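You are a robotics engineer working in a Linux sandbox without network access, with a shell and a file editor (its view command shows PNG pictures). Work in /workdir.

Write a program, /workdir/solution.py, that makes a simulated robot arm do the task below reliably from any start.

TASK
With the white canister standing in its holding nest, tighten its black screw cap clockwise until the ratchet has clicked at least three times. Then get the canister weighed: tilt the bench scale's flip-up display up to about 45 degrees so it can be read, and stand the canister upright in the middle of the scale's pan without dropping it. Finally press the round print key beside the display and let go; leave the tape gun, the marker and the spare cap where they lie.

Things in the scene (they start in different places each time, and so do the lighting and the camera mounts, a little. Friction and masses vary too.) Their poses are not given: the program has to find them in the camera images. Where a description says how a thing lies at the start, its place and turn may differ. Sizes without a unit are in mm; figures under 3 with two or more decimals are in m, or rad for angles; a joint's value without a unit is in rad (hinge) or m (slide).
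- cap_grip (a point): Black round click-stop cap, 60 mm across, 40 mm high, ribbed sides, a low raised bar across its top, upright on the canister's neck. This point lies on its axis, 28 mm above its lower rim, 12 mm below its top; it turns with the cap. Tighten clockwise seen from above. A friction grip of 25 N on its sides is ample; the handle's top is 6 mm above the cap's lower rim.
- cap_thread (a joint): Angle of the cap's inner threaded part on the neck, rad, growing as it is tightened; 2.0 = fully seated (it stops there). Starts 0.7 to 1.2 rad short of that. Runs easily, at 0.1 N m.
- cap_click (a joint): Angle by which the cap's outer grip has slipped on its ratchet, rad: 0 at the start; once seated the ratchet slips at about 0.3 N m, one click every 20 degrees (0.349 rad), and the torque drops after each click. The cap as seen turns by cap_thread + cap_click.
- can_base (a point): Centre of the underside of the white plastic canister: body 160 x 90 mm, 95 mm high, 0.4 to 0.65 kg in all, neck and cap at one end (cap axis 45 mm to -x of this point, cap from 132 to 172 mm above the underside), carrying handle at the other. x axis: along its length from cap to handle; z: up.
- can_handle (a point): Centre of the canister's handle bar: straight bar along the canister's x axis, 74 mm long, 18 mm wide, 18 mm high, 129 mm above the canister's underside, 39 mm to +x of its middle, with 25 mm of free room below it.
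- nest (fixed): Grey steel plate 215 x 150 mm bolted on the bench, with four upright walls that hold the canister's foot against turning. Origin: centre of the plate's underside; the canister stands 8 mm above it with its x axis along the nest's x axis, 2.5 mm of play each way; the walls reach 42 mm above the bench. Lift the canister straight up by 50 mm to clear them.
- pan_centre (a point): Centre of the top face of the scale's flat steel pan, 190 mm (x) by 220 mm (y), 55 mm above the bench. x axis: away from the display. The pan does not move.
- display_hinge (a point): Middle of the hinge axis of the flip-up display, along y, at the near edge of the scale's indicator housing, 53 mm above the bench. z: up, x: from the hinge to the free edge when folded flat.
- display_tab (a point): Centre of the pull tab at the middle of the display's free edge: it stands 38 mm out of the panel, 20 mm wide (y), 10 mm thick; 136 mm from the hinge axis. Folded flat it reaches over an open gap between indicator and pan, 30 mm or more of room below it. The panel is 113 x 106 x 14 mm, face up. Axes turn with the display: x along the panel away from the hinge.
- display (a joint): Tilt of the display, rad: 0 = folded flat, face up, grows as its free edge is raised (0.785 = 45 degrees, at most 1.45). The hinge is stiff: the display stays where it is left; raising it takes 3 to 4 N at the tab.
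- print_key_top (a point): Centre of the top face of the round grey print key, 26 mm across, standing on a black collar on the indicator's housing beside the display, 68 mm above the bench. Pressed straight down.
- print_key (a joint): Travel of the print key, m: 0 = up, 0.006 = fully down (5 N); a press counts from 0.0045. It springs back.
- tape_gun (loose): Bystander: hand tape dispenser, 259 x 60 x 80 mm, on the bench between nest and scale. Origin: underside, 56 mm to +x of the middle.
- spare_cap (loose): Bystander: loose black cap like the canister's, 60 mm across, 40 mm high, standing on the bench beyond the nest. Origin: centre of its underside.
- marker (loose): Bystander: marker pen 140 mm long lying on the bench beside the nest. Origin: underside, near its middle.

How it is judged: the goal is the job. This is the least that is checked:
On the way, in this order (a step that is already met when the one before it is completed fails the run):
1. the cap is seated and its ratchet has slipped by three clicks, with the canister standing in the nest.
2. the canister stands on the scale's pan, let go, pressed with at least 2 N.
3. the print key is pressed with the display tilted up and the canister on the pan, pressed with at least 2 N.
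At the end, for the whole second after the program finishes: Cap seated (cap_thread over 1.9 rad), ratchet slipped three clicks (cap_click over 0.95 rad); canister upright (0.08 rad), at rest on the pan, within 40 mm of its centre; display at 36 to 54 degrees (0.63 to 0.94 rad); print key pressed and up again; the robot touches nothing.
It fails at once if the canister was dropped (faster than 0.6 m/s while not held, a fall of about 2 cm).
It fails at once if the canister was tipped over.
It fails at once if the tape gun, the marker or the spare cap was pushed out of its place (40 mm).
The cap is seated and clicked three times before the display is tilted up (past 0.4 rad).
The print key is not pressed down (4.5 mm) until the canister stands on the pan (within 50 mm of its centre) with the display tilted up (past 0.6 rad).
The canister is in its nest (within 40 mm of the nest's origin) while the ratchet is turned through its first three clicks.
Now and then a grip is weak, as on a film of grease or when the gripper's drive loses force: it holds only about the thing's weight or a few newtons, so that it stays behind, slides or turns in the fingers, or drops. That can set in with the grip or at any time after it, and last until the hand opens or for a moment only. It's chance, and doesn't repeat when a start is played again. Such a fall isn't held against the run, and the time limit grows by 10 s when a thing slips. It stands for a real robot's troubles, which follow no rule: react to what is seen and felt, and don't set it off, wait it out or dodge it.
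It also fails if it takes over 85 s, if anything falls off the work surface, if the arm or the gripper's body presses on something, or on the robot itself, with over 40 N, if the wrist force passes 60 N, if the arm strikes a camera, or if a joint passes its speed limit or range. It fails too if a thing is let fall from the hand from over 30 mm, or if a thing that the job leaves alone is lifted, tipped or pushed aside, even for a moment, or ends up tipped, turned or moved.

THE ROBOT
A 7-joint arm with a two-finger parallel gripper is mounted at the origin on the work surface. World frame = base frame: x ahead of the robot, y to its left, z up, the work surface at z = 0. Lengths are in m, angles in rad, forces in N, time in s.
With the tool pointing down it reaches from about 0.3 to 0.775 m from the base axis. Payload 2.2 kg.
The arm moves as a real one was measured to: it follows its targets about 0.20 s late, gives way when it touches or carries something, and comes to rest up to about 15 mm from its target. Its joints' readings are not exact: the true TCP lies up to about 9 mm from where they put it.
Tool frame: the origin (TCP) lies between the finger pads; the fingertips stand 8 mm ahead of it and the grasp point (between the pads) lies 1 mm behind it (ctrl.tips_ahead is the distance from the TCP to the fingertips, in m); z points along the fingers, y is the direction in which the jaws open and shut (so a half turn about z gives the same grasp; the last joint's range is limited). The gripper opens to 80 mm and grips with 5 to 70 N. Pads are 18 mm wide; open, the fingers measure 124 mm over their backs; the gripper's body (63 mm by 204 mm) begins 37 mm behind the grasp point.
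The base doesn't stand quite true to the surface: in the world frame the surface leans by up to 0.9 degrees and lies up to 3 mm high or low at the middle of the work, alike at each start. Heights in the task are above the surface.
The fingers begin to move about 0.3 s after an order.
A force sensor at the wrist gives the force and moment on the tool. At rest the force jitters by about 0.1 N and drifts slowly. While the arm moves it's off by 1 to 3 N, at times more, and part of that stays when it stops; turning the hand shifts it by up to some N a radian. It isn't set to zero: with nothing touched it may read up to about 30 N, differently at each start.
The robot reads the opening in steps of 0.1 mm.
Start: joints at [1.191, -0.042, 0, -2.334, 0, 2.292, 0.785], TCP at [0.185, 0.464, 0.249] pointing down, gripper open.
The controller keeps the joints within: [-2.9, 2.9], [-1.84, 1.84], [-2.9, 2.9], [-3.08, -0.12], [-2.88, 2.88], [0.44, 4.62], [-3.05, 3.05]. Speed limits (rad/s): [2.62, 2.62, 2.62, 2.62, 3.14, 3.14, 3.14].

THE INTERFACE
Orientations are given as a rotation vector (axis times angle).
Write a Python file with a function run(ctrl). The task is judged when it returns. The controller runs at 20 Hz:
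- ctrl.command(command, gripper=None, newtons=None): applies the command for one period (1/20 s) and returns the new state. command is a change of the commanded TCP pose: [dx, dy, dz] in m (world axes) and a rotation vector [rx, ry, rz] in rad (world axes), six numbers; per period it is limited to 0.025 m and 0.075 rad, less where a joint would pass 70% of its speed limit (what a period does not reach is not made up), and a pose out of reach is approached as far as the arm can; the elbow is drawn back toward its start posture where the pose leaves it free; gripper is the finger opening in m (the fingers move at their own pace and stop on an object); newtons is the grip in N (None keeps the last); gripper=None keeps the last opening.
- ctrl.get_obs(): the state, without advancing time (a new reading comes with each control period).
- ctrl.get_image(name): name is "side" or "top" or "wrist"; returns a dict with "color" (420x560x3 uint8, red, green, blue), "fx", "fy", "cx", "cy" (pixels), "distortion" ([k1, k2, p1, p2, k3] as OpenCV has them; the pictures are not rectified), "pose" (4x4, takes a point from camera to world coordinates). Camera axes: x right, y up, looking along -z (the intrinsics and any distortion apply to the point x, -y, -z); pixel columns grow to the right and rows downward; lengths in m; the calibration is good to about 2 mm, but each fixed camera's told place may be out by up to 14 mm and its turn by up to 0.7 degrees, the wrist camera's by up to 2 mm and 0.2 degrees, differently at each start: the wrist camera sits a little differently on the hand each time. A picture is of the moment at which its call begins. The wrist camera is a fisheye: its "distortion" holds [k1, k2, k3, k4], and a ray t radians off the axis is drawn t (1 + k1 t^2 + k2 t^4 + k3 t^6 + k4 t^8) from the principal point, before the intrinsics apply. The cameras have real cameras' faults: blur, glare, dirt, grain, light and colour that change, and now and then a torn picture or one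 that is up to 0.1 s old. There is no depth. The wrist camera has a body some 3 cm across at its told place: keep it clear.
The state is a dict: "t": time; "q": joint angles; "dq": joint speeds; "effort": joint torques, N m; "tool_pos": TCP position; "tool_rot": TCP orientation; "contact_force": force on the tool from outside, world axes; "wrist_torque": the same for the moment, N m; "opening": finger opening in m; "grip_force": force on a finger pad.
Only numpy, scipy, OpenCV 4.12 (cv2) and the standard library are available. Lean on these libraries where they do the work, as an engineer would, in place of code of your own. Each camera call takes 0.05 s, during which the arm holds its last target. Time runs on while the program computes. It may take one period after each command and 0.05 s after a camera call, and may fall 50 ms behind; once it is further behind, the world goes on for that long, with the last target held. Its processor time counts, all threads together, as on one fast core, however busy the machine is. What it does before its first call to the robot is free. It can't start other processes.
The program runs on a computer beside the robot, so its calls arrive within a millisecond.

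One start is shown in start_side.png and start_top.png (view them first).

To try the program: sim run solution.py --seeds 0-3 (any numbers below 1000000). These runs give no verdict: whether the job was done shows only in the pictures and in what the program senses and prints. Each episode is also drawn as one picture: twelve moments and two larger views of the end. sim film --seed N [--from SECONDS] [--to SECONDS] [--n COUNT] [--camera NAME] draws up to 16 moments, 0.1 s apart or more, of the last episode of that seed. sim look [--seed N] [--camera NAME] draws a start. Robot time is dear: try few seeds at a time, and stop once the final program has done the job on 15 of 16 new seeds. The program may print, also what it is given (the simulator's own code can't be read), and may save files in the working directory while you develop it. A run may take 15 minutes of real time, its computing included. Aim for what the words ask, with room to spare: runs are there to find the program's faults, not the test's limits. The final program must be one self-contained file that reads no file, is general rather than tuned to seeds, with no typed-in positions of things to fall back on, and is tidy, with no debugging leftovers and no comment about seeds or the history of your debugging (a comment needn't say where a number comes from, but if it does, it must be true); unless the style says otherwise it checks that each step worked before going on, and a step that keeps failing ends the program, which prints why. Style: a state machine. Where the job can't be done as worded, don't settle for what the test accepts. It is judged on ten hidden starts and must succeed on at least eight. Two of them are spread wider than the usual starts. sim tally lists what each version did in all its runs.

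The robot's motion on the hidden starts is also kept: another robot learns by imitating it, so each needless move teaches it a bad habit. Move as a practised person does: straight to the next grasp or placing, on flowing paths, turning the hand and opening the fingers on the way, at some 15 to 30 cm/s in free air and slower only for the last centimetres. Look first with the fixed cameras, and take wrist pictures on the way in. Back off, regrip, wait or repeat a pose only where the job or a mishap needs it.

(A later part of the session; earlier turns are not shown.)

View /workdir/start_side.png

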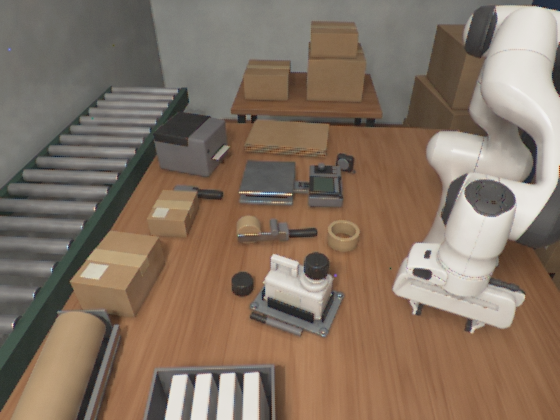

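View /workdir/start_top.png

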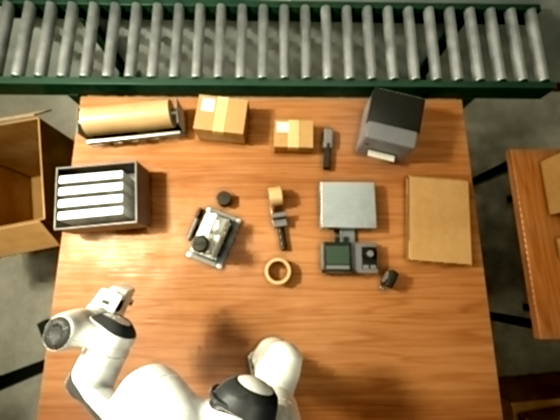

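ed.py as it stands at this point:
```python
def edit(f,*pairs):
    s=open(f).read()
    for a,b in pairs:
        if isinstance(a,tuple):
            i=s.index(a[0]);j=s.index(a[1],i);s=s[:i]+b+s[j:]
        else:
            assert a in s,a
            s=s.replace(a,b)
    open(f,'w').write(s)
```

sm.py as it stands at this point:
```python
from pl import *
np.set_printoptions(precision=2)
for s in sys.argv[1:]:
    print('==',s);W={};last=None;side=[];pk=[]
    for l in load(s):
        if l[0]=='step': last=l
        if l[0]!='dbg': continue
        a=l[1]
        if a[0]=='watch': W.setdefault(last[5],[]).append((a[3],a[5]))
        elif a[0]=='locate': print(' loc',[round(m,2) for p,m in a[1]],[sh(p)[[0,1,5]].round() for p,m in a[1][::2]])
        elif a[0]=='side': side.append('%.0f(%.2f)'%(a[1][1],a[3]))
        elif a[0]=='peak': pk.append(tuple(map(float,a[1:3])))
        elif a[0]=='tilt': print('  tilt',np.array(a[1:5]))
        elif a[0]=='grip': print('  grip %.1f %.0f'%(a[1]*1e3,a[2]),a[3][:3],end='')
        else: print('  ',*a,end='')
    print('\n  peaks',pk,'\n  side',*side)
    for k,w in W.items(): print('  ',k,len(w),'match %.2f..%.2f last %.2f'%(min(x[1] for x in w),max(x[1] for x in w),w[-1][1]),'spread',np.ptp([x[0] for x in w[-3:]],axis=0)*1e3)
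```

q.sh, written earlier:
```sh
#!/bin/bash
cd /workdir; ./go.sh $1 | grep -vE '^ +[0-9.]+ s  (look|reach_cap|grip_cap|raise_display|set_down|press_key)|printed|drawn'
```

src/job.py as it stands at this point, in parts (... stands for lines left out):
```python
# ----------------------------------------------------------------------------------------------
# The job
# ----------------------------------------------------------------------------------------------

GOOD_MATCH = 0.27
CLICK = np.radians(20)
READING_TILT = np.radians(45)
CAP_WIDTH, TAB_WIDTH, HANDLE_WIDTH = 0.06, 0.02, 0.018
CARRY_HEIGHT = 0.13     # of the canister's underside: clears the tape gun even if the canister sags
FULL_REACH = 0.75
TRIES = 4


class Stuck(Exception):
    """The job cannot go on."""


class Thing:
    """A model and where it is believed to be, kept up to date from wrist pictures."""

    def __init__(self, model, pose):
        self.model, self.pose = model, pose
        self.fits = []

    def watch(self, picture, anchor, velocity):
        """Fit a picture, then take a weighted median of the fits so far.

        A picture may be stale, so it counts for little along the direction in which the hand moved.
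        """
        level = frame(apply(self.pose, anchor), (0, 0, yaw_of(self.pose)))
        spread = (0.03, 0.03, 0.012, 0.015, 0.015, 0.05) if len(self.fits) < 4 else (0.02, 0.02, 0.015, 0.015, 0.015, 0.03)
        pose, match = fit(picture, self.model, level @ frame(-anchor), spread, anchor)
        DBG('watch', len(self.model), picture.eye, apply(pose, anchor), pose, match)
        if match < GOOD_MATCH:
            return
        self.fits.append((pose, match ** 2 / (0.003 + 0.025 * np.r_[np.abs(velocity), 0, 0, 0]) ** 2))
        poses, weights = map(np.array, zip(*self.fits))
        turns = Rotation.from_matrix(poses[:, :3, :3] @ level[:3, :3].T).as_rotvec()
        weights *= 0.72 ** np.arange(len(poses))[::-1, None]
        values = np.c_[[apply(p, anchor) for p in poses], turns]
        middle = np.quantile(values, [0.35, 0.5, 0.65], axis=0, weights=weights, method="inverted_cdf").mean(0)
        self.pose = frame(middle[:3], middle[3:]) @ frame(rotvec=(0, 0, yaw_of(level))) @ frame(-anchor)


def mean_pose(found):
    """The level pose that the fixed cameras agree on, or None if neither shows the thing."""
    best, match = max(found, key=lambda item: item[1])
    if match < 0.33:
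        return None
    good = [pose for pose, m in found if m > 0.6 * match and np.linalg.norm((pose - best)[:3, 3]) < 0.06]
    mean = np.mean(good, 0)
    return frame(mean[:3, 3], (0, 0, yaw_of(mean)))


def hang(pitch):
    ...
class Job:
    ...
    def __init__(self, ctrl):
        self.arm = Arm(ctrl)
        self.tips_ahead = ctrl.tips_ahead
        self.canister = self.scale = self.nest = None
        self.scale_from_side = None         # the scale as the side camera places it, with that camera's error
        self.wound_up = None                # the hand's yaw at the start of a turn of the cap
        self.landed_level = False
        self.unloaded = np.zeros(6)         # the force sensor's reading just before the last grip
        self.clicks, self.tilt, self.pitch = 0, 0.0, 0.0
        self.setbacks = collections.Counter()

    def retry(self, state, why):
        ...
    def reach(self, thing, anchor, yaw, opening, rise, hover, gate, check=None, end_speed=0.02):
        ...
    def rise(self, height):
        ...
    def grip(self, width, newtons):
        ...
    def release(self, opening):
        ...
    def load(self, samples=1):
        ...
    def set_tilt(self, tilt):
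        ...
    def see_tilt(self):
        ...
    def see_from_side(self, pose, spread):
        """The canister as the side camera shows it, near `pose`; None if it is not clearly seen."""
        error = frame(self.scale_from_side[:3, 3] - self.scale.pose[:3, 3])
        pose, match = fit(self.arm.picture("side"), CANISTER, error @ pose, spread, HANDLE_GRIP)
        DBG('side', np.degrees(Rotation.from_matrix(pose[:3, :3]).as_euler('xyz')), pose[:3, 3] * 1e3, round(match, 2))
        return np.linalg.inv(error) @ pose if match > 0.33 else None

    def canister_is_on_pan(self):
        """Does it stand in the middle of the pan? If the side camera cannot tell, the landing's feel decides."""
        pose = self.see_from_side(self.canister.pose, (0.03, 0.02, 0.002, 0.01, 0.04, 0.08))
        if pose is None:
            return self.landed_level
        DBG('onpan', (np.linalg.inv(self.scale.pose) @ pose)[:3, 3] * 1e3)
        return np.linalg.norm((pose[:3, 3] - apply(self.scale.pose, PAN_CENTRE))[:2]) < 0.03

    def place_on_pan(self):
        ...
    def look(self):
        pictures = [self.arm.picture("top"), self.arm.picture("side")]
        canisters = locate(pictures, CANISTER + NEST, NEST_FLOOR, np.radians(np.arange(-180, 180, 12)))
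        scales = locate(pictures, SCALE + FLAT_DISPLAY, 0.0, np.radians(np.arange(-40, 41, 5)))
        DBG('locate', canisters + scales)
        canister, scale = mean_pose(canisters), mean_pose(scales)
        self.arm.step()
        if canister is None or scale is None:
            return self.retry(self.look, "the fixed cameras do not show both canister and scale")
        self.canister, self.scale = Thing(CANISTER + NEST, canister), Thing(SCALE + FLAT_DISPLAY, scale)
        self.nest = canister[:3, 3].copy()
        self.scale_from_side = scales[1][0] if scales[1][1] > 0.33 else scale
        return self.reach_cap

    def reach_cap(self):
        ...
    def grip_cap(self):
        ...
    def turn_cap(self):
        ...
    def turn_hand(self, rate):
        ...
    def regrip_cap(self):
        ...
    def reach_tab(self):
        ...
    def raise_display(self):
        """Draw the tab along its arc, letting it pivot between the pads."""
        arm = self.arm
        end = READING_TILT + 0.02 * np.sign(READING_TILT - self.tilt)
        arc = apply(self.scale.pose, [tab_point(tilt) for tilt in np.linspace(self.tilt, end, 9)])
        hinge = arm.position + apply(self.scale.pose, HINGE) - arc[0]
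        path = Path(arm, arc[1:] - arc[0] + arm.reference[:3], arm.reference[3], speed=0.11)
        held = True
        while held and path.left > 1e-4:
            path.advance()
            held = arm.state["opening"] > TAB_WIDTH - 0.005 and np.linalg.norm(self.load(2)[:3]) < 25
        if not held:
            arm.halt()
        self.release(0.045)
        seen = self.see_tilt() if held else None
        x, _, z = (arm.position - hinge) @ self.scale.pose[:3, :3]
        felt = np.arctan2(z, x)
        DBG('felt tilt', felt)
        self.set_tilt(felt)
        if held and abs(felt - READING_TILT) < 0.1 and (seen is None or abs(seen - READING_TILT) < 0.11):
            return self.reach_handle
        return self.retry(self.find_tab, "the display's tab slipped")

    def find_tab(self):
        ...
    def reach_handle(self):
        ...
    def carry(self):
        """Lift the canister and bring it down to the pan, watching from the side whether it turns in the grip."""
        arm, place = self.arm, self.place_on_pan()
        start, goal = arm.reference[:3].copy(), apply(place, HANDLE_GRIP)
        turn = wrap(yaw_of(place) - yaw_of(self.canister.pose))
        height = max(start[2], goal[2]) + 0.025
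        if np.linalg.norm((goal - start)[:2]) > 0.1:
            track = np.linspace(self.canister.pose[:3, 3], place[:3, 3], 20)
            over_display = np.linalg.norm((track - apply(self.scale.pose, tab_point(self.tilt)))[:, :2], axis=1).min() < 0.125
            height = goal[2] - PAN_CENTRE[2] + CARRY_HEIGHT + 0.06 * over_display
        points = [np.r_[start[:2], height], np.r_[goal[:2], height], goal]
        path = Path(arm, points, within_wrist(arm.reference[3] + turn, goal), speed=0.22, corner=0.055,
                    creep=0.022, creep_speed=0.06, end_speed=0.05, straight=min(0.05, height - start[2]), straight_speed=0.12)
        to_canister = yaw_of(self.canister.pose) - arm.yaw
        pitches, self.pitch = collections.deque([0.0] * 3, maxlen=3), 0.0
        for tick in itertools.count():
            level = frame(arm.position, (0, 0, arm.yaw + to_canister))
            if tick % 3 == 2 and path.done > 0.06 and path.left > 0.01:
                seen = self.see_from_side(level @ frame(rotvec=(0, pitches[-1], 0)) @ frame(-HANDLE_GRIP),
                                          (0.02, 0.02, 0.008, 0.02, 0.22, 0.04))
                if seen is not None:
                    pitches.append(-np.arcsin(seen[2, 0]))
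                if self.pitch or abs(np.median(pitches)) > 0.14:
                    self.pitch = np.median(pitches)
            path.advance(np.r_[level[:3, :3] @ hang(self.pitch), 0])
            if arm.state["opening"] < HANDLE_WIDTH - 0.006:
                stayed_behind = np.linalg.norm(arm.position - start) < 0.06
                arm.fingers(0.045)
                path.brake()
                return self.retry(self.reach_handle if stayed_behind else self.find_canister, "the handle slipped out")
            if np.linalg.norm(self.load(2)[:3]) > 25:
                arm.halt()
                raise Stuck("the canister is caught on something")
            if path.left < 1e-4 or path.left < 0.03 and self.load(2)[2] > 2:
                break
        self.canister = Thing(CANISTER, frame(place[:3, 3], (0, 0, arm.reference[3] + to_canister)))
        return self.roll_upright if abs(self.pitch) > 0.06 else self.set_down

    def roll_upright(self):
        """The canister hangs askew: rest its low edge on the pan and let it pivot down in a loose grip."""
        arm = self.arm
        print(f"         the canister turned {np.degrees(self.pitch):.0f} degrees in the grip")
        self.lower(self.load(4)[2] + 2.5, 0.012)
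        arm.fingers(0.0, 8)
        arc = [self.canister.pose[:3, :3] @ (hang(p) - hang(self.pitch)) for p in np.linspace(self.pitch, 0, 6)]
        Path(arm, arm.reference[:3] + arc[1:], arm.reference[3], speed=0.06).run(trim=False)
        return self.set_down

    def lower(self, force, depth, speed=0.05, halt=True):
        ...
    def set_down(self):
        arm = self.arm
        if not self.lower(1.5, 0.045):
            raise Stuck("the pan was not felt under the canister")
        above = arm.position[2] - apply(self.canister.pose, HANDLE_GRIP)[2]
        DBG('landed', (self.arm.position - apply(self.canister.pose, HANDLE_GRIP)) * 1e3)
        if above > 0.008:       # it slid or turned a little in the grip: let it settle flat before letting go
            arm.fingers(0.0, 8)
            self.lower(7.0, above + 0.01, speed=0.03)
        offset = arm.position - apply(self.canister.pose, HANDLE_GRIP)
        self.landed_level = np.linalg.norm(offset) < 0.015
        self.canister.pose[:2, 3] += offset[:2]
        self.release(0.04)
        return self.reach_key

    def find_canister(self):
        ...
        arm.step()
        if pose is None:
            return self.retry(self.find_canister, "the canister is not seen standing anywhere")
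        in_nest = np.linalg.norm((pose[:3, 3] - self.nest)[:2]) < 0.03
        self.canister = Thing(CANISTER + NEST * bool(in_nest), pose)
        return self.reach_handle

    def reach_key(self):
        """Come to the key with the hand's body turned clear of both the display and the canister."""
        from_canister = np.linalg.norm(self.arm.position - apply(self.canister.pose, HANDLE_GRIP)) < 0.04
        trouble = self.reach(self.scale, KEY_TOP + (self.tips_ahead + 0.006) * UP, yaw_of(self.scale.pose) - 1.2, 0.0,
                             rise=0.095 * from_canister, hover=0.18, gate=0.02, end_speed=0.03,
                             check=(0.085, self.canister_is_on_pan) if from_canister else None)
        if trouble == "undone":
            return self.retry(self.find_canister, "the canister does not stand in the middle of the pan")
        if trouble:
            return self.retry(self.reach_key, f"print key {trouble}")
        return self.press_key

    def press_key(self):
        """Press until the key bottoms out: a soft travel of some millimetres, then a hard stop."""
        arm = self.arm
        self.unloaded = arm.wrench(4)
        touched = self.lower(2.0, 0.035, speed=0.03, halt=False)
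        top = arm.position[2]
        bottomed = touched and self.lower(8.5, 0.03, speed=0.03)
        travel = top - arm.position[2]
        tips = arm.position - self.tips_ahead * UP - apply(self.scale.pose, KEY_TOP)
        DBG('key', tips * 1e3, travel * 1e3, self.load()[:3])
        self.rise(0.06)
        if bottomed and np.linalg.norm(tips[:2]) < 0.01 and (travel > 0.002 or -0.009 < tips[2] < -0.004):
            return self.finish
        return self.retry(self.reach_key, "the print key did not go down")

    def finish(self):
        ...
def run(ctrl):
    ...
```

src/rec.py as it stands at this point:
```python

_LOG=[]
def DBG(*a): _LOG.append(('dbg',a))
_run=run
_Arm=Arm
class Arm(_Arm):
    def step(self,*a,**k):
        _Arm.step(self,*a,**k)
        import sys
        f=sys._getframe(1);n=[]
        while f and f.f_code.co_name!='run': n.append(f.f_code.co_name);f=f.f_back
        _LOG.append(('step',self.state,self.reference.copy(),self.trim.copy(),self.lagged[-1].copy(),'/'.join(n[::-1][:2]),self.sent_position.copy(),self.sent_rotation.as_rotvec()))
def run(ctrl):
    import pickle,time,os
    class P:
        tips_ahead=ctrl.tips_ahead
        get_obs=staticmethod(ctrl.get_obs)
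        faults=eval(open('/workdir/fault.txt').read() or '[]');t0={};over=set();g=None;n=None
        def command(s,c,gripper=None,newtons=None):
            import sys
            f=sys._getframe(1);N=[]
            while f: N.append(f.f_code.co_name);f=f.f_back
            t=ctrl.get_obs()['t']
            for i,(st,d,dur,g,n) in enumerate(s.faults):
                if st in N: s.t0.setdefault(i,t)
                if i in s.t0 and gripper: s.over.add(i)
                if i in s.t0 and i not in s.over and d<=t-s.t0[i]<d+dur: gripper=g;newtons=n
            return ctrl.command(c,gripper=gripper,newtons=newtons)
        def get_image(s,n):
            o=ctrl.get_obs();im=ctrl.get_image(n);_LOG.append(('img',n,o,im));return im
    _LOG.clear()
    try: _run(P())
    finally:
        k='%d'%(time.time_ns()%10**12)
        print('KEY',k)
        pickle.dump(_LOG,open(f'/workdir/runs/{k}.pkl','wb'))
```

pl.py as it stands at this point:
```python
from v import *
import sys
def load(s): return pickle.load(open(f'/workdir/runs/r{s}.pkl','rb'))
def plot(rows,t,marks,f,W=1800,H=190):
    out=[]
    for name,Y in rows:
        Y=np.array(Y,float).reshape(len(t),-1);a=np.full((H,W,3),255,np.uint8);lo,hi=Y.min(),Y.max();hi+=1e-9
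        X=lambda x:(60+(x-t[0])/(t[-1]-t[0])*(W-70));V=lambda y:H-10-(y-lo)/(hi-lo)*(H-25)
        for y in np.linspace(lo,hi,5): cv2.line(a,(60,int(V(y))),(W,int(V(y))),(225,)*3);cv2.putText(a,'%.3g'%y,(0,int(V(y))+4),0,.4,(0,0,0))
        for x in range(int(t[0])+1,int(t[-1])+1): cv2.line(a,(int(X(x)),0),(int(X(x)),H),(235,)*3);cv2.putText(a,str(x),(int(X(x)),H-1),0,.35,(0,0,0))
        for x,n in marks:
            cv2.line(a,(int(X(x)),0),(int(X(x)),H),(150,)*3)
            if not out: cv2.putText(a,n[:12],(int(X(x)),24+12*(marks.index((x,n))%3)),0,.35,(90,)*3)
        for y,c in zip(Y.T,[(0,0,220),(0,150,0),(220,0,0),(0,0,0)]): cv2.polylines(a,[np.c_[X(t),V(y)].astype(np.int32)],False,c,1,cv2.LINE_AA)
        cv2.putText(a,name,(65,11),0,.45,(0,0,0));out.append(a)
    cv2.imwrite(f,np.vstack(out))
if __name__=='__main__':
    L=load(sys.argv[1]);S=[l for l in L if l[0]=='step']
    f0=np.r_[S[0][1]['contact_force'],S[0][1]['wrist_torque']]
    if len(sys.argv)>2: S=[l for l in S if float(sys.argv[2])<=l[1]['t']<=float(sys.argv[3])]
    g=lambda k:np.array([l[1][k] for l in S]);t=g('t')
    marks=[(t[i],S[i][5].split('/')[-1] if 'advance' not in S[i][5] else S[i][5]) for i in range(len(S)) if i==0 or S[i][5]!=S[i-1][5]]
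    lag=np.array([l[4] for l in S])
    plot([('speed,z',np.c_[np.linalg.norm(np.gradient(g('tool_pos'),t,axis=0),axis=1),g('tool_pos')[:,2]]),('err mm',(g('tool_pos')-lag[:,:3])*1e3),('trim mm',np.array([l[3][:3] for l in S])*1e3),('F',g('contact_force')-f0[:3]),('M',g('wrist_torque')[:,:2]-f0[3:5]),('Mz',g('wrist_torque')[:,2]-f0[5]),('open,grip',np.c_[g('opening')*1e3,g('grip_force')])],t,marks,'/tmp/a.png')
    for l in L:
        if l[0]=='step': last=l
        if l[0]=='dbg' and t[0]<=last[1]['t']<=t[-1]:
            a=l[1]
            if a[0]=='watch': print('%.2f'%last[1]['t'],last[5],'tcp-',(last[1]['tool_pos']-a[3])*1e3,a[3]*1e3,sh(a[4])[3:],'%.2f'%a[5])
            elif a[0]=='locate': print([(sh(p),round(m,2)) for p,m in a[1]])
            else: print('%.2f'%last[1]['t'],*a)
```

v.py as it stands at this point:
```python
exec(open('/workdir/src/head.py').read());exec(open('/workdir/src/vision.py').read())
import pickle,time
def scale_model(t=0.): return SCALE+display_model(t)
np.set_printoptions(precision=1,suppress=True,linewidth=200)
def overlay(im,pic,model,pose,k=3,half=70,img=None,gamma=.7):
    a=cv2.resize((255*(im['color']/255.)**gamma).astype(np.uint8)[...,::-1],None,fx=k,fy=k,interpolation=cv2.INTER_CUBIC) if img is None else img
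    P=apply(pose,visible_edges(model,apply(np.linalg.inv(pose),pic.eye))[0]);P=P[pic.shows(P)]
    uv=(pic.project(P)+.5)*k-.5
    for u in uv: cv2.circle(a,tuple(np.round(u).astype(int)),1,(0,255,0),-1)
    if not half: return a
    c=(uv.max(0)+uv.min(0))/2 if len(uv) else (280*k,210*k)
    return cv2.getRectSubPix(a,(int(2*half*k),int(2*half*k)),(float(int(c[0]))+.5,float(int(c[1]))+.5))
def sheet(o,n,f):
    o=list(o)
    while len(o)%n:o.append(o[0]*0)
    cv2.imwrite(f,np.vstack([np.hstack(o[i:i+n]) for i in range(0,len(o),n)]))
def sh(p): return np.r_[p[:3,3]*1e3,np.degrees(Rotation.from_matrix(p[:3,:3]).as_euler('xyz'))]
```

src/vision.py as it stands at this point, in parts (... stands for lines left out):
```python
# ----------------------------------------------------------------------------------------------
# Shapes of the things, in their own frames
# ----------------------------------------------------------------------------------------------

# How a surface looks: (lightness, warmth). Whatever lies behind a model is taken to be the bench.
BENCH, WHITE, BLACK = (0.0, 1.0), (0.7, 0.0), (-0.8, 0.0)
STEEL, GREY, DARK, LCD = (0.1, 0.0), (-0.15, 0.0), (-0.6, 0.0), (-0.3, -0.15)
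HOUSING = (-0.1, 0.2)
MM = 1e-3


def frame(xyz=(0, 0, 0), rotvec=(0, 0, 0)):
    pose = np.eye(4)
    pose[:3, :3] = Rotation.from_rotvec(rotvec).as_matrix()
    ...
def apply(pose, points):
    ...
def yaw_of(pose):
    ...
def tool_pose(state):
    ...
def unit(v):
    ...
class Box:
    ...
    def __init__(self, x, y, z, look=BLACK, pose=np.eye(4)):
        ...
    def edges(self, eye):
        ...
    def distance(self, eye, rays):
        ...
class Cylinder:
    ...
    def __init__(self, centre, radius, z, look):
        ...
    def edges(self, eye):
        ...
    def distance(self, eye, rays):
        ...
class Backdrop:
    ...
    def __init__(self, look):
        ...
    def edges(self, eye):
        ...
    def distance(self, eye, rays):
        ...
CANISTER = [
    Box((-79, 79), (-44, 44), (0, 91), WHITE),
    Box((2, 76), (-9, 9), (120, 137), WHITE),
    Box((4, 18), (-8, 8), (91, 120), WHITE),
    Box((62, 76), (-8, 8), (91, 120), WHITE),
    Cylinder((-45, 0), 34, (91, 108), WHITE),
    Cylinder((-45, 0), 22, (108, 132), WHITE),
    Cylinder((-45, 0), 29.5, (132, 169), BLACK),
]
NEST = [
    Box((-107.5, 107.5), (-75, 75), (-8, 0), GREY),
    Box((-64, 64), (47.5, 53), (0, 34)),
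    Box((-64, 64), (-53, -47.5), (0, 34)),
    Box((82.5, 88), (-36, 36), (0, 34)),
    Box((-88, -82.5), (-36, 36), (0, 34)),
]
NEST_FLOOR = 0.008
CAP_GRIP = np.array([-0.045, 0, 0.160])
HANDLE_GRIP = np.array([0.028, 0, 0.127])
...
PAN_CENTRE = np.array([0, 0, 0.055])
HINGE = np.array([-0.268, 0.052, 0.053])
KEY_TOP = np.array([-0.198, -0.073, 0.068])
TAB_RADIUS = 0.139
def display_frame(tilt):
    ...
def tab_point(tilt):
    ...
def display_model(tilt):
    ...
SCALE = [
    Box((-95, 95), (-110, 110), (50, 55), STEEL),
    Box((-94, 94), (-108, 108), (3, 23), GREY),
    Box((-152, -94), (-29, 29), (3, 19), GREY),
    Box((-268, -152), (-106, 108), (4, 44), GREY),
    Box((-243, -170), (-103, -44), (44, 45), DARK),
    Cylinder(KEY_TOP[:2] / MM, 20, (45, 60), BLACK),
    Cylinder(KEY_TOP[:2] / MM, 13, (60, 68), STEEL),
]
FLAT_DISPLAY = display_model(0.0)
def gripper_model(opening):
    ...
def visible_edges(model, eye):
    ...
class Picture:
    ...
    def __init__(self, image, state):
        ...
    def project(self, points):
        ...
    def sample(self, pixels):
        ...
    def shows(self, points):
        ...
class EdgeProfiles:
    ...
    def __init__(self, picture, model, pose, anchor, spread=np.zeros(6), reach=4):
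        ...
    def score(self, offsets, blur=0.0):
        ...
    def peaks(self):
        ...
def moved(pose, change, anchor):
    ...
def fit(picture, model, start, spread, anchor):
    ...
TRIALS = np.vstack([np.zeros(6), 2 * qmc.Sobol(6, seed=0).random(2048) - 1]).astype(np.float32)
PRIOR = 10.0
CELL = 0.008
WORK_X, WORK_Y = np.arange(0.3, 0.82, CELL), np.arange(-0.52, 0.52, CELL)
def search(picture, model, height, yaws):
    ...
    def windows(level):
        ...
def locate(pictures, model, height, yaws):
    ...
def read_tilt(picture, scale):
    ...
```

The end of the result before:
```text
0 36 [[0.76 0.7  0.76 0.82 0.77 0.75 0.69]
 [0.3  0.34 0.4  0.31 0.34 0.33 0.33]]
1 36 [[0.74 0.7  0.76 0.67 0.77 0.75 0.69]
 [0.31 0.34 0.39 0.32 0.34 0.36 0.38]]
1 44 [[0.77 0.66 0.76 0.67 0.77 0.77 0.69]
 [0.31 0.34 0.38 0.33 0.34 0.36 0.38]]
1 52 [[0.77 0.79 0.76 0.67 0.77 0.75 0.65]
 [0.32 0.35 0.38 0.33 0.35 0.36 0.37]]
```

```bash
cd /workdir; python3 - <<'E'
from ed import edit
edit('src/job.py',("abs(seen - READING_TILT) < 0.11","abs(seen - READING_TILT) < 0.16"),("READING_TILT + 0.02 *","READING_TILT + 0.03 *"),("if above > 0.008: ","if above > 0.01: "),("self.lower(7.0, above + 0.01","self.lower(5.0, above + 0.01"),("creep=0.022, creep_speed=0.06","creep=0.026, creep_speed=0.065"))
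edit('src/rec.py',("        pickle.dump(_LOG","        for l in _LOG:\n            if l[0]=='img': l[3]['color']=cv2.imencode('.jpg',l[3]['color'],[1,97,cv2.IMWRITE_JPEG_SAMPLING_FACTOR,cv2.IMWRITE_JPEG_SAMPLING_FACTOR_444])[1]\n        pickle.dump(_LOG"))
edit('pl.py',("def load(s): return pickle.load(open(f'/workdir/runs/r{s}.pkl','rb'))","""def load(s):
    L=pickle.load(open(f'/workdir/runs/r{s}.pkl','rb'))
    for l in L:
        if l[0]=='img' and l[3]['color'].ndim<3: l[3]['color']=cv2.imdecode(l[3]['color'],1)
    return L"""))
E
sed -i 's/(look|reach_cap|grip_cap|raise_display|set_down|press_key)/(look|reach_cap|grip_cap|turn_cap|reach_tab|reach_handle|reach_key|raise_display|set_down|press_key|finish)/' q.sh; ./q.sh 11-20; python3 sm.py 11 12 13 14 15 16 17 18 19 20
```

```text
seed 11: ran (24.42 s, 0.57 s of it while the program computed)
  peaks (forces smoothed over 0.04 s; joint_speed as a share of its limit): {'wrist_N': 14.12, 'joint_speed': 0.35}
     15.2 s  carry
    Done: cap clicked tight, display up, canister on the pan, print key pressed.
seed 12: ran (26.38 s, 0.83 s of it while the program computed)
  peaks (forces smoothed over 0.04 s; joint_speed as a share of its limit): {'wrist_N': 15.1, 'joint_speed': 0.39}
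     17.2 s  carry
    Done: cap clicked tight, display up, canister on the pan, print key pressed.
seed 13: ran (25.57 s, 0.42 s of it while the program computed)
  peaks (forces smoothed over 0.04 s; joint_speed as a share of its limit): {'wrist_N': 14.11, 'joint_speed': 0.41}
     16.4 s  carry
    Done: cap clicked tight, display up, canister on the pan, print key pressed.
seed 14: ran (26.07 s, 0.57 s of it while the program computed)
  peaks (forces smoothed over 0.04 s; joint_speed as a share of its limit): {'wrist_N': 13.06, 'joint_speed': 0.43}
     16.9 s  carry
    Done: cap clicked tight, display up, canister on the pan, print key pressed.
seed 15: ran (25.66 s, 0.91 s of it while the program computed)
  peaks (forces smoothed over 0.04 s; joint_speed as a share of its limit): {'wrist_N': 15.77, 'joint_speed': 0.35}
     15.9 s  carry
    Done: cap clicked tight, display up, canister on the pan, print key pressed.
seed 16: ran (27.04 s, 0.69 s of it while the program computed)
  peaks (forces smoothed over 0.04 s; joint_speed as a share of its limit): {'wrist_N': 13.46, 'joint_speed': 0.41}
     17.7 s  carry
    Done: cap clicked tight, display up, canister on the pan, print key pressed.
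seed 17: ran (26.26 s, 0.71 s of it while the program computed)
  peaks (forces smoothed over 0.04 s; joint_speed as a share of its limit): {'wrist_N': 14.33, 'joint_speed': 0.34}
     16.4 s  carry
    Done: cap clicked tight, display up, canister on the pan, print key pressed.
seed 18: ran (26.29 s, 0.59 s of it while the program computed)
  peaks (forces smoothed over 0.04 s; joint_speed as a share of its limit): {'wrist_N': 13.39, 'joint_speed': 0.44}
     16.9 s  carry
    Done: cap clicked tight, display up, canister on the pan, print key pressed.
seed 19: ran (28.28 s, 0.68 s of it while the program computed)
  peaks (forces smoothed over 0.04 s; joint_speed as a share of its limit): {'wrist_N': 12.61, 'joint_speed': 0.45}
     18.4 s  carry
    Done: cap clicked tight, display up, canister on the pan, print key pressed.
seed 20: ran (29.03 s, 0.73 s of it while the program computed)
  peaks (forces smoothed over 0.04 s; joint_speed as a share of its limit): {'wrist_N': 13.78, 'joint_speed': 0.41}
     18.7 s  carry
    Done: cap clicked tight, display up, canister on the pan, print key pressed.
10 run
== 11
 loc [0.43, 0.61, 0.35, 0.57] [array([557., 139., -55.]), array([ 540., -323.,   -8.])]
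  grip 58.9 30 [-2.63 -0.37  3.74]  grip 20.0 20 [1.21 1.5  1.2 ]  tilt [0.8  0.35 1.   0.  ]
   felt tilt 0.8024454217653185  grip 17.6 70 [-0.24 -1.29  1.27]   landed [1.57 1.45 3.85]   onpan [ 1.58 -5.82 54.68]   key [-1.86  1.86 -5.89] 5.7140469111614385 [-3.95  4.83 12.69]
  peaks [(0.88, 0.31), (1.28, 0.74), (1.58, 0.29), (1.93, 0.32)] 
  side 3(0.36) -2(0.43) -2(0.49) -3(0.53) -2(0.61) -2(0.57) -1(0.59) -1(0.50) -1(0.50) -1(0.35) -1(0.40) -2(0.33) 1(0.35) -1(0.59) -1(0.55)
   reach_cap/reach 8 match 0.54..0.60 last 0.54 spread [0.75 0.38 2.79]
   reach_tab/reach 8 match 0.51..0.56 last 0.56 spread [0.28 0.54 1.85]
   reach_handle/reach 9 match 0.46..0.63 last 0.54 spread [3.33 1.99 6.6 ]
   reach_key/reach 10 match 0.32..0.56 last 0.42 spread [1.48 2.5  1.32]
== 12
 loc [0.55, 0.45, 0.62, 0.45] [array([ 529., -176.,    2.]), array([604., 240.,  -9.])]
  grip 59.0 30 [-1.79  1.77  4.07]  grip 19.8 20 [ 0.69 -0.86  1.92]  tilt [0.79 0.4  1.   0.  ]
   felt tilt 0.804400399080848  grip 17.4 70 [-1.97  2.42  3.61]   landed [ 1.66 -1.7   6.09]   key [-0.57 -1.23 -9.22] 3.9392909857824536 [-6.17 -3.06 15.27]
  peaks [(0.89, 0.5), (1.24, 0.61), (1.59, 0.56), (1.94, 0.48)] 
  side -4(0.34) -2(0.50) -2(0.50) -2(0.29) -2(0.36) 0(0.40) -1(0.44) -1(0.37) 1(0.41) 0(0.22) 1(0.21) 2(0.29) 6(0.27) 1(0.21)
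   reach_cap/reach 8 match 0.46..0.55 last 0.53 spread [1.86 4.28 6.55]
   reach_tab/reach 8 match 0.52..0.68 last 0.60 spread [0.88 0.96 0.15]
   reach_handle/reach 8 match 0.43..0.53 last 0.53 spread [0.8  0.94 4.32]
   reach_key/reach 10 match 0.46..0.59 last 0.47 spread [2.35 1.66 9.14]
== 13
 loc [0.55, 0.66, 0.53, 0.62] [array([ 538., -159.,  -23.]), array([660., 233., -11.])]
  grip 59.0 30 [-1.69  1.34  1.13]  grip 19.8 20 [ 0.63 -0.14  1.21]  tilt [0.75 0.45 1.   0.  ]
   felt tilt 0.8008431318719176  grip 17.4 70 [-1.39  1.28  4.78]   landed [ 0.63 -2.19  5.95]   onpan [ 0.7  -2.94 54.75]   key [-0.6  -0.77 -9.03] 3.565358405759653 [-4.99 -2.38 14.19]
  peaks [(0.94, 0.3), (1.29, 0.37), (1.64, 0.39), (1.99, 0.3)] 
  side -1(0.67) -1(0.67) -1(0.68) -1(0.64) -1(0.66) -1(0.65) -1(0.63) -1(0.62) -1(0.58) -2(0.47) -1(0.44) -2(0.46) -2(0.43) -0(0.40)
   reach_cap/reach 8 match 0.48..0.64 last 0.58 spread [4.73 6.06 1.56]
   reach_tab/reach 9 match 0.42..0.55 last 0.55 spread [1.12 0.84 0.26]
   reach_handle/reach 9 match 0.46..0.59 last 0.46 spread [1.47 3.34 1.7 ]
   reach_key/reach 10 match 0.34..0.52 last 0.34 spread [1.24 5.22 7.87]
== 14
 loc [0.56, 0.57, 0.59, 0.53] [array([ 504., -233.,   19.]), array([669., 164.,   6.])]
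  grip 59.0 30 [-0.2   0.69  1.26]  grip 19.8 20 [ 0.58 -1.91  1.08]  tilt [0.79 0.32 1.   0.  ]
   felt tilt 0.7924990120510822  grip 17.6 70 [-1.98  2.4   4.87]   landed [ 0.96 -1.88  4.72]   onpan [-0.3  -0.31 54.82]   key [ 1.17 -0.43 -7.08] 4.932574667701181 [-5.07 -1.78 12.51]
  peaks [(1.13, 0.38), (1.44, 0.3), (1.84, 0.44), (2.19, 0.49)] 
  side 1(0.55) 0(0.55) -0(0.56) -0(0.52) 0(0.49) -1(0.55) -1(0.51) -1(0.50) -1(0.51) 0(0.39) 0(0.45) 2(0.41) -1(0.30) -0(0.35)
   reach_cap/reach 9 match 0.48..0.57 last 0.52 spread [0.16 1.48 1.8 ]
   reach_tab/reach 8 match 0.39..0.57 last 0.54 spread [1.77 3.85 5.43]
   reach_handle/reach 9 match 0.51..0.57 last 0.51 spread [0.31 0.26 3.69]
   reach_key/reach 10 match 0.44..0.54 last 0.45 spread [1.56 1.46 0.3 ]
== 15
 loc [0.65, 0.48, 0.45, 0.55] [array([565., 214.,  -9.]), array([ 599., -309.,   -3.])]
  grip 58.9 30 [-1.64 -0.19  3.87]  grip 19.8 20 [1.35 1.07 1.22]  tilt [0.77 0.32 1.   0.  ]
   felt tilt 0.8012220691815636  grip 17.6 70 [0.41 0.75 2.01]   landed [2.04 2.1  5.82]   onpan [ 1.87  1.8  54.66]   key [-1.08  3.53 -7.55] 3.5724857997556785 [-4.43  4.95 13.77]
  peaks [(1.13, 0.43), (1.43, 0.45), (1.78, 0.44), (2.13, 0.44)] 
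  side -6(0.35) -2(0.30) -1(0.31) -6(0.28) -0(0.36) -1(0.37) -2(0.32) -1(0.41) -1(0.45) 0(0.45) 3(0.50) 4(0.35) 5(0.24) -1(0.22) -1(0.24) -1(0.38)
   reach_cap/reach 8 match 0.44..0.56 last 0.51 spread [1.15 1.28 2.88]
   reach_tab/reach 8 match 0.44..0.55 last 0.52 spread [0.54 1.1  0.64]
   reach_handle/reach 9 match 0.52..0.63 last 0.55 spread [0.41 1.06 3.15]
   reach_key/reach 10 match 0.39..0.57 last 0.44 spread [0.58 0.64 1.41]
== 16
 loc [0.64, 0.55, 0.65, 0.45] [array([ 605., -210.,    8.]), array([600., 259.,   9.])]
  grip 59.0 30 [-0.18  0.48  1.06]  grip 19.8 20 [ 1.08 -1.93  1.4 ]  tilt [0.69 0.3  1.   0.  ]
   felt tilt 0.7981706834625171  grip 17.4 70 [-1.25  1.93  3.08]   landed [ 1.02 -2.23  5.73]   key [ 0.37 -0.76 -7.94] 5.610191471861869 [-4.74 -2.72 13.72]
  peaks [(1.24, 0.3), (1.59, 0.46), (1.94, 0.33), (2.29, 0.34)] 
  side 0(0.39) -2(0.52) -2(0.46) -0(0.44) -0(0.53) 1(0.40) -1(0.50) -1(0.51) -1(0.47) -1(0.45) 0(0.28) 2(0.32) 2(0.45) 4(0.38) 1(0.24)
   reach_cap/reach 8 match 0.43..0.52 last 0.50 spread [0.41 2.3  1.  ]
   reach_tab/reach 9 match 0.40..0.64 last 0.52 spread [0.81 0.99 0.29]
   reach_handle/reach 8 match 0.40..0.47 last 0.47 spread [1.39 6.01 6.85]
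   reach_key/reach 10 match 0.44..0.56 last 0.44 spread [1.52 1.51 0.39]
== 17
 loc [0.58, 0.62, 0.56, 0.54] [array([622., 196.,  -9.]), array([ 587., -340.,    3.])]
  grip 59.0 30 [-1.67  0.89  3.05]  grip 20.0 20 [0.93 0.64 1.01]  tilt [0.76 0.28 1.   0.  ]
   felt tilt 0.803461607775172  grip 17.6 70 [0.84 0.44 1.29]   landed [2.55 2.88 5.72]   onpan [ 4.78 -9.81 55.01]   key [-0.3   2.77 -5.71] 3.784100877372798 [-3.34  3.27 12.  ]
  peaks [(1.13, 0.38), (1.43, 0.4), (1.78, 0.34), (2.13, 0.28)] 
  side -1(0.59) -1(0.63) -1(0.62) -1(0.62) 0(0.57) 1(0.53) 0(0.50) 1(0.53) -1(0.62) -2(0.62) -2(0.59) -2(0.62) -1(0.63) -2(0.65) -1(0.63) -2(0.63) -0(0.60)
   reach_cap/reach 9 match 0.54..0.68 last 0.55 spread [0.09 0.23 1.29]
   reach_tab/reach 8 match 0.46..0.56 last 0.55 spread [0.05 2.26 1.26]
   reach_handle/reach 9 match 0.42..0.52 last 0.49 spread [1.3  2.36 3.05]
   reach_key/reach 10 match 0.36..0.57 last 0.36 spread [1.33 4.92 2.09]
== 18
 loc [0.46, 0.59, 0.62, 0.54] [array([ 600., -208.,  -19.]), array([681., 233.,  11.])]
  grip 59.0 30 [-0.77  0.55  1.02]  grip 19.8 20 [ 0.83 -0.67  1.49]  tilt [0.82 0.31 1.   0.  ]
   felt tilt 0.791090175115978  grip 17.6 70 [-1.4   2.11  4.4 ]   landed [ 0.63 -1.63  4.03]   onpan [-0.14 -2.84 54.68]   key [ 3.33 -0.04 -7.29] 3.9416991219129587 [-5.58 -1.47 12.76]
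  peaks [(0.99, 0.36), (1.29, 0.32), (1.69, 0.54), (2.03, 0.49)] 
  side -3(0.46) -3(0.47) -4(0.43) -3(0.39) -1(0.40) -2(0.43) -2(0.50) -0(0.51) -1(0.46) -2(0.45) -1(0.41) -1(0.40) -1(0.43) -1(0.45) -0(0.41)
   reach_cap/reach 9 match 0.39..0.51 last 0.46 spread [0.19 1.88 3.06]
   reach_tab/reach 8 match 0.32..0.44 last 0.37 spread [1.1  6.04 4.5 ]
   reach_handle/reach 9 match 0.36..0.51 last 0.46 spread [1.3  1.76 2.19]
   reach_key/reach 10 match 0.30..0.47 last 0.31 spread [0.56 2.44 1.68]
== 19
 loc [0.58, 0.55, 0.62, 0.39] [array([ 445., -294.,  -15.]), array([694., 226.,  -9.])]
  grip 59.0 30 [0.22 0.22 0.39]  grip 19.8 20 [-0.04 -0.82  1.26]  tilt [0.66 0.39 1.   0.  ]
   felt tilt 0.8052983029578543  grip 17.6 70 [0.06 2.29 2.96]   landed [ 0.09 -2.17  4.2 ]   onpan [-0.2  -1.88 54.83]   key [ 4.43 -0.59 -6.98] 12.922114395661211 [-4.39 -3.17 13.41]
  peaks [(1.13, 0.37), (1.48, 0.45), (1.83, 0.31), (2.18, 0.39)] 
  side -3(0.34) -1(0.38) -4(0.33) -2(0.41) -1(0.47) -1(0.43) -2(0.51) -1(0.45) -0(0.45) 0(0.47) 1(0.48) 0(0.50) -1(0.52) -1(0.44) 0(0.45) -0(0.43) 6(0.38) -0(0.35)
   reach_cap/reach 8 match 0.41..0.53 last 0.52 spread [0.73 1.31 0.53]
   reach_tab/reach 8 match 0.43..0.59 last 0.53 spread [1.27 3.5  5.69]
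   reach_handle/reach 8 match 0.39..0.48 last 0.48 spread [0.99 1.16 4.82]
   reach_key/reach 10 match 0.44..0.54 last 0.47 spread [1.24 0.74 0.98]
== 20
 loc [0.57, 0.59, 0.62, 0.46] [array([ 421., -320.,  -17.]), array([566., 337.,  12.])]
  grip 59.0 30 [-0.89  0.97  1.75]  grip 19.8 20 [ 1.2  -0.28  1.32]  tilt [1.03 0.15 1.   0.  ]
  tilt [0.26 0.05 0.   0.  ]
   felt tilt 0.8080032108661376  grip 17.6 70 [0.18 2.12 2.77]   landed [ 0.27 -2.21  2.75]   key [ 0.11 -0.08 -7.73] 3.9637345848389653 [-4.54 -1.91 13.74]
  peaks [(0.93, 0.29), (1.29, 0.45), (1.63, 0.37), (1.98, 0.38)] 
  side -2(0.47) -1(0.53) -2(0.56) -1(0.45) -2(0.58) -1(0.49) -1(0.57) -1(0.56) -1(0.50) -1(0.41) -1(0.52) 1(0.51) -0(0.55) -1(0.54) -0(0.60) -1(0.50) 0(0.39) -3(0.44) -5(0.40) 2(0.29)
   reach_cap/reach 8 match 0.48..0.59 last 0.58 spread [0.7  2.28 1.27]
   reach_tab/reach 9 match 0.39..0.57 last 0.54 spread [0.6  2.34 9.1 ]
   reach_handle/reach 8 match 0.47..0.56 last 0.56 spread [1.41 3.04 1.6 ]
   reach_key/reach 10 match 0.39..0.59 last 0.44 spread [2.63 1.02 8.4 ]
```

```bash
cd /workdir; cat > t9.py <<'E'
from pl import *
np.set_printoptions(precision=2);o=[]
for s in range(11,21):
    L=load(s);sc=[l for l in L if l[0]=='dbg' and l[1][0]=='locate'][0][1][1][3][0]
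    I=[l for l in L if l[0]=='img' and l[1]=='side'];P=[Picture(l[3],l[2]) for l in I[-5:]]
    print(s,np.array([read_tilt(p,sc)[0] for p in P]),end=' ')
    for bd in(BENCH,(0,.5),(-.1,.2)):
        q,m=fit(P[-1],CANISTER+[Backdrop(bd)],sc@frame(PAN_CENTRE),(0.03, 0.02, 0.002, 0.01, 0.04, 0.08),HANDLE_GRIP);print((np.linalg.inv(sc)@q)[:2,3].round(3)*1e3,'%.2f'%m,end=' | ')
    print();o.append(overlay(I[-1][3],P[-1],CANISTER,q,2.4,75,gamma=1))
sheet(o,5,'/tmp/a.png')
E
python3 t9.py
```

View /tmp/a.png

```text
11 [0.8 0.8 0.8 0.8 0.8] [ 1. -6.] 0.55 | [ 1. -6.] 0.58 | [ 1. -6.] 0.55 | 
12 [0.81 0.81 0.81 0.79 0.81] [ 1. -1.] 0.21 | [ 1. -1.] 0.16 | [-16.   9.] 0.14 | 
13 [0.81 0.81 0.81 0.81 0.81] [ 0. -3.] 0.39 | [ 1. -3.] 0.42 | [ 2. -4.] 0.42 | 
14 [0.79 0.82 0.82 0.82 0.82] [-1.  0.] 0.36 | [-0.  0.] 0.36 | [-0. -1.] 0.32 | 
15 [0.77 0.77 0.77 0.77 0.77] [2. 2.] 0.38 | [2. 1.] 0.38 | [1. 1.] 0.32 | 
16 [0.85 0.85 0.85 0.84 0.85] [-9. -8.] 0.27 | [-7. -9.] 0.24 | [-9. -8.] 0.23 | 
17 [0.75 0.76 0.76 0.78 0.76] [  5. -10.] 0.61 | [ 5. -9.] 0.65 | [ 4. -9.] 0.66 | 
18 [0.82 0.82 0.82 0.82 0.82] [-1. -2.] 0.41 | [-1. -3.] 0.42 | [-1. -3.] 0.42 | 
19 [0.76 0.76 0.76 0.76 0.76] [-1. -1.] 0.35 | [-0. -2.] 0.34 | [-0. -2.] 0.28 | 
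20 [0.82 0.81 0.81 0.81 0.81] [-8.  6.] 0.30 | [-7.  3.] 0.26 | [-7. -1.] 0.28 |
```

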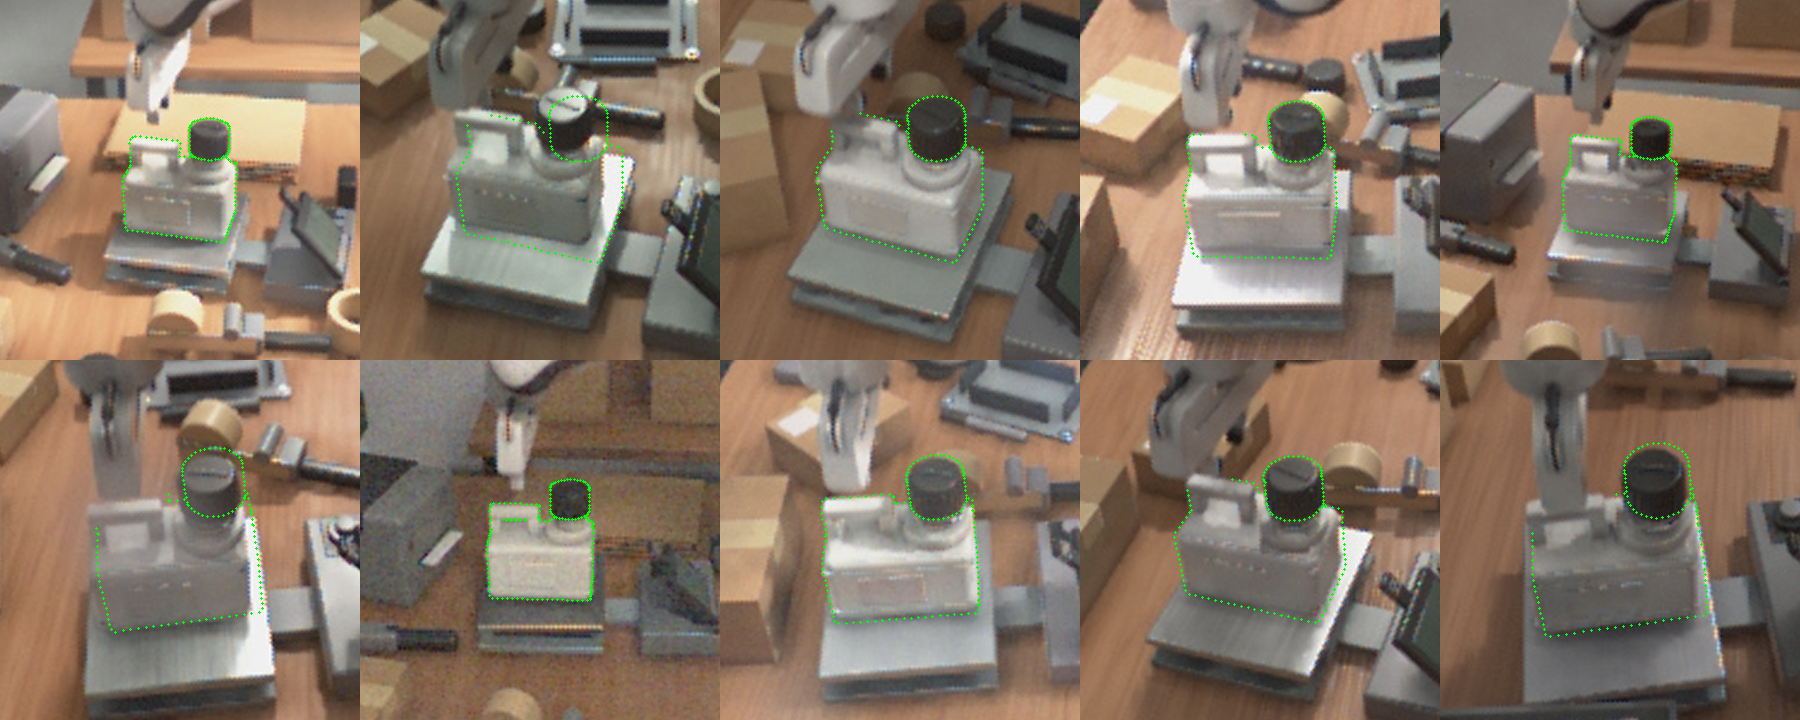

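```bash
cd /workdir; sed -i 's/for bd in(BENCH,(0,.5),(-.1,.2))/for bd in(BENCH,(1.2,.3),(1.0,.6))/' t9.py; python3 t9.py | cut -d']' -f2-; python3 - <<'E'
from ed import edit
edit('src/vision.py',("HOUSING = (-0.1, 0.2)","HOUSING, SHINING_PAN = (-0.1, 0.2), (1.2, 0.3)"))
edit('src/job.py',
('''    """A model and where it is believed to be, kept up to date from wrist pictures."""

    def __init__(self, model, pose):
        self.model, self.pose = model, pose
''','''    """A model and where it is believed to be, kept up to date from wrist pictures.

    A `fallen` thing may have come to rest leaning on something.
    """

    def __init__(self, model, pose, fallen=False):
        self.model, self.pose, self.fallen = model, pose, fallen
'''),
(("        spread = (0.03, 0.03, 0.012","        DBG('watch'"),'''        if self.fallen:
            start, spread = self.pose, (0.025, 0.025, 0.03, 0.12, 0.12, 0.1)
        else:
            sideways = 0.03 if len(self.fits) < 4 else 0.02
            start, spread = level @ frame(-anchor), (sideways, sideways, 0.014, 0.015, 0.015, 0.04)
        pose, match = fit(picture, self.model, start, spread, anchor)
'''),
(("        pose, match = fit(self.arm.picture(\"side\"), CANISTER","    def canister_is_on_pan"),'''        picture = self.arm.picture("side")
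        for backdrop in (BENCH, SHINING_PAN):
            seen, match = fit(picture, CANISTER + [Backdrop(backdrop)], error @ pose, spread, HANDLE_GRIP)
            DBG('side', np.degrees(Rotation.from_matrix(seen[:3, :3]).as_euler('xyz')), seen[:3, 3] * 1e3, round(match, 2))
            if match > CLEAR_MATCH:
                return np.linalg.inv(error) @ seen
        return None

'''),
("GOOD_MATCH = 0.27\n","GOOD_MATCH, CLEAR_MATCH = 0.27, 0.33\n"),("match < 0.33","match < CLEAR_MATCH"),("scales[1][1] > 0.33","scales[1][1] > CLEAR_MATCH"),
(("        in_nest = ","    def reach_key"),'''        in_nest = np.linalg.norm((pose[:3, 3] - self.nest)[:2]) < 0.03 and not self.setbacks["handle not seen"]
        self.canister = Thing(CANISTER + NEST, pose) if in_nest else Thing(CANISTER, pose, fallen=True)
        self.landed_level = False
        on_pan = np.linalg.norm(pose[:3, 3] - apply(self.scale.pose, PAN_CENTRE)) < 0.04
        return self.reach_key if on_pan and self.canister_is_on_pan() else self.reach_handle

'''),
("        pitches, self.pitch = collections.deque([0.0] * 3, maxlen=3), 0.0\n","        pitches, self.pitch, pulls = collections.deque([0.0] * 3, maxlen=3), 0.0, collections.deque(maxlen=20)\n"),
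("            if arm.state[\"opening\"] < HANDLE_WIDTH - 0.006:","            pulls.append(self.load()[2])\n            self.borne = max(1.5, np.median(pulls) + 5.5)\n            if arm.state[\"opening\"] < HANDLE_WIDTH - 0.006:"),
("path.left < 0.03 and self.load(2)[2] > 2:","path.left < 0.03 and self.load(2)[2] > self.borne:"),
("self.lower(1.5, 0.045)","self.lower(self.borne, 0.045)"),("self.lower(5.0, above + 0.01","self.lower(self.borne + 3.5, above + 0.01"),("self.lower(self.load(4)[2] + 2.5, 0.012)","self.lower(self.borne - 3, 0.012)"),
("        self.landed_level = False\n        self.unloaded","        self.landed_level = False\n        self.borne = 0.0                    # the upward load which shows that the pan bears the canister\n        self.unloaded"),
("self.tips_ahead + 0.006","self.tips_ahead + 0.007"),("self.lower(8.5, 0.03,","self.lower(8.5, 0.04,"),("-0.009 < tips[2]","-0.011 < tips[2]"))
E
echo "[('carry',0.42,0.3,0.024,5)]" > fault.txt; ./q.sh 21; echo "[('carry',2.3,0.3,0.024,5)]" > fault.txt; ./q.sh 22;  python3 sm.py 21 22; ls -t pics | head -2
```

```text
 [ 1. -6.] 0.55 | [-2.  4.] 0.33 | [ 3. -2.] 0.42 | 
 [ 1. -1.] 0.21 | [ 4. -3.] 0.28 | [ 3. -2.] 0.31 | 
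 [ 0. -3.] 0.39 | [-1.  1.] 0.30 | [-1. -0.] 0.39 | 
 [-1.  0.] 0.36 | [-3.  5.] 0.40 | [-1.  0.] 0.41 | 
 [2. 2.] 0.38 | [-0.  8.] 0.42 | [2. 4.] 0.44 | 
 [-9. -8.] 0.27 | [3. 2.] 0.37 | [2. 1.] 0.38 | 
 [  5. -10.] 0.61 | [ 2. -3.] 0.08 | [ 2. -4.] 0.23 | 
 [-1. -2.] 0.41 | [1. 1.] 0.24 | [1. 0.] 0.36 | 
 [-1. -1.] 0.35 | [1. 1.] 0.42 | [ 0. -0.] 0.46 | 
 [-8.  6.] 0.30 | [2. 5.] 0.50 | [4. 4.] 0.46 | 
seed 21: ran (46.65 s, 2.25 s of it while the program computed)
  peaks (forces smoothed over 0.04 s; joint_speed as a share of its limit): {'wrist_N': 26.33, 'joint_speed': 0.42}
     13.9 s  carry
             the handle slipped out
     15.4 s  find_canister
             handle not seen
     20.4 s  find_canister
             handle not seen
     25.5 s  find_canister
             handle bumped
     31.0 s  find_canister
             the fingers missed the handle
             the fingers missed the handle
             the fingers missed the handle
             the fingers missed the handle
    Stopped: the fingers missed the handle, 4 times.
1 run
seed 22: ran (25.9 s, 0.7 s of it while the program computed)
  peaks (forces smoothed over 0.04 s; joint_speed as a share of its limit): {'wrist_N': 17.61, 'joint_speed': 0.39}
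     17.4 s  carry
    Done: cap clicked tight, display up, canister on the pan, print key pressed.
1 run
== 21
 loc [0.54, 0.44, 0.6, 0.52] [array([473., 150., -16.]), array([ 639., -199.,   -8.])]
  grip 59.0 30 [-1.39  0.32  1.5 ]  grip 19.8 20 [1.2  2.35 1.35]  tilt [0.85 0.36 1.   0.  ]
   felt tilt 0.7932798060149086  grip 17.6 70 [ 0.58 -1.08  0.98] loc [0.38, 0.17] [array([536., 134., 159.])]
 loc [0.36, 0.19] [array([541., 134., 158.])]
 loc [0.37, 0.15] [array([540., 140., 156.])]
 loc [0.4, 0.23] [array([ 401., -259., -107.])]
  grip 0.4 0 [-0.05  0.04  0.73]  grip 0.4 0 [0.47 0.03 0.63]  grip 0.4 0 [ 0.38 -0.42  0.16]  grip 0.4 0 [0.62 0.21 0.61]
  peaks [(1.03, 0.27), (1.38, 0.37), (1.73, 0.43), (2.08, 0.54)] 
  side -9(0.37) -14(0.26) 0(0.16) -11(0.28) -12(0.27)
   reach_cap/reach 8 match 0.56..0.67 last 0.58 spread [1.41 1.48 9.99]
   reach_tab/reach 8 match 0.47..0.58 last 0.58 spread [0.33 0.98 1.41]
   reach_handle/reach 97 match 0.10..0.65 last 0.64 spread [0.24 0.59 4.55]
   find_canister 1 match 0.18..0.18 last 0.18 spread [0. 0. 0.]
   reach_handle/release 3 match 0.61..0.61 last 0.61 spread [0.46 0.8  2.42]
== 22
 loc [0.66, 0.62, 0.54, 0.59] [array([ 645., -230.,   26.]), array([631., 218.,   8.])]
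  grip 59.0 30 [-0.07 -0.3   0.67]  grip 19.8 20 [ 1.05 -2.11  1.89]  tilt [0.79 0.29 1.   0.  ]
   felt tilt 0.7924795719154603  grip 17.6 70 [-0.43  1.04  0.99]   landed [-0.14 -9.06 66.5 ]   key [-1.8  -2.07 -7.52] 2.9861370623587984 [-5.79 -1.62 13.08]
  peaks [(0.78, 0.53), (1.09, 0.38), (1.44, 0.31), (1.83, 0.55)] 
  side 0(0.57) -0(0.62) -1(0.63) 0(0.48) -1(0.61) -1(0.56) -1(0.64) -0(0.53) -1(0.52) -15(0.48) -16(0.12) -26(0.14) -12(0.16) 2(0.20)
   reach_cap/reach 9 match 0.54..0.63 last 0.56 spread [0.12 2.28 1.95]
   reach_tab/reach 8 match 0.50..0.61 last 0.61 spread [0.61 0.95 0.45]
   reach_handle/reach 8 match 0.55..0.62 last 0.56 spread [2.08 5.1  3.49]
   reach_key/reach 10 match 0.46..0.63 last 0.46 spread [1.96 1.87 0.84]
film_50_22.png
film_49_21.png
```

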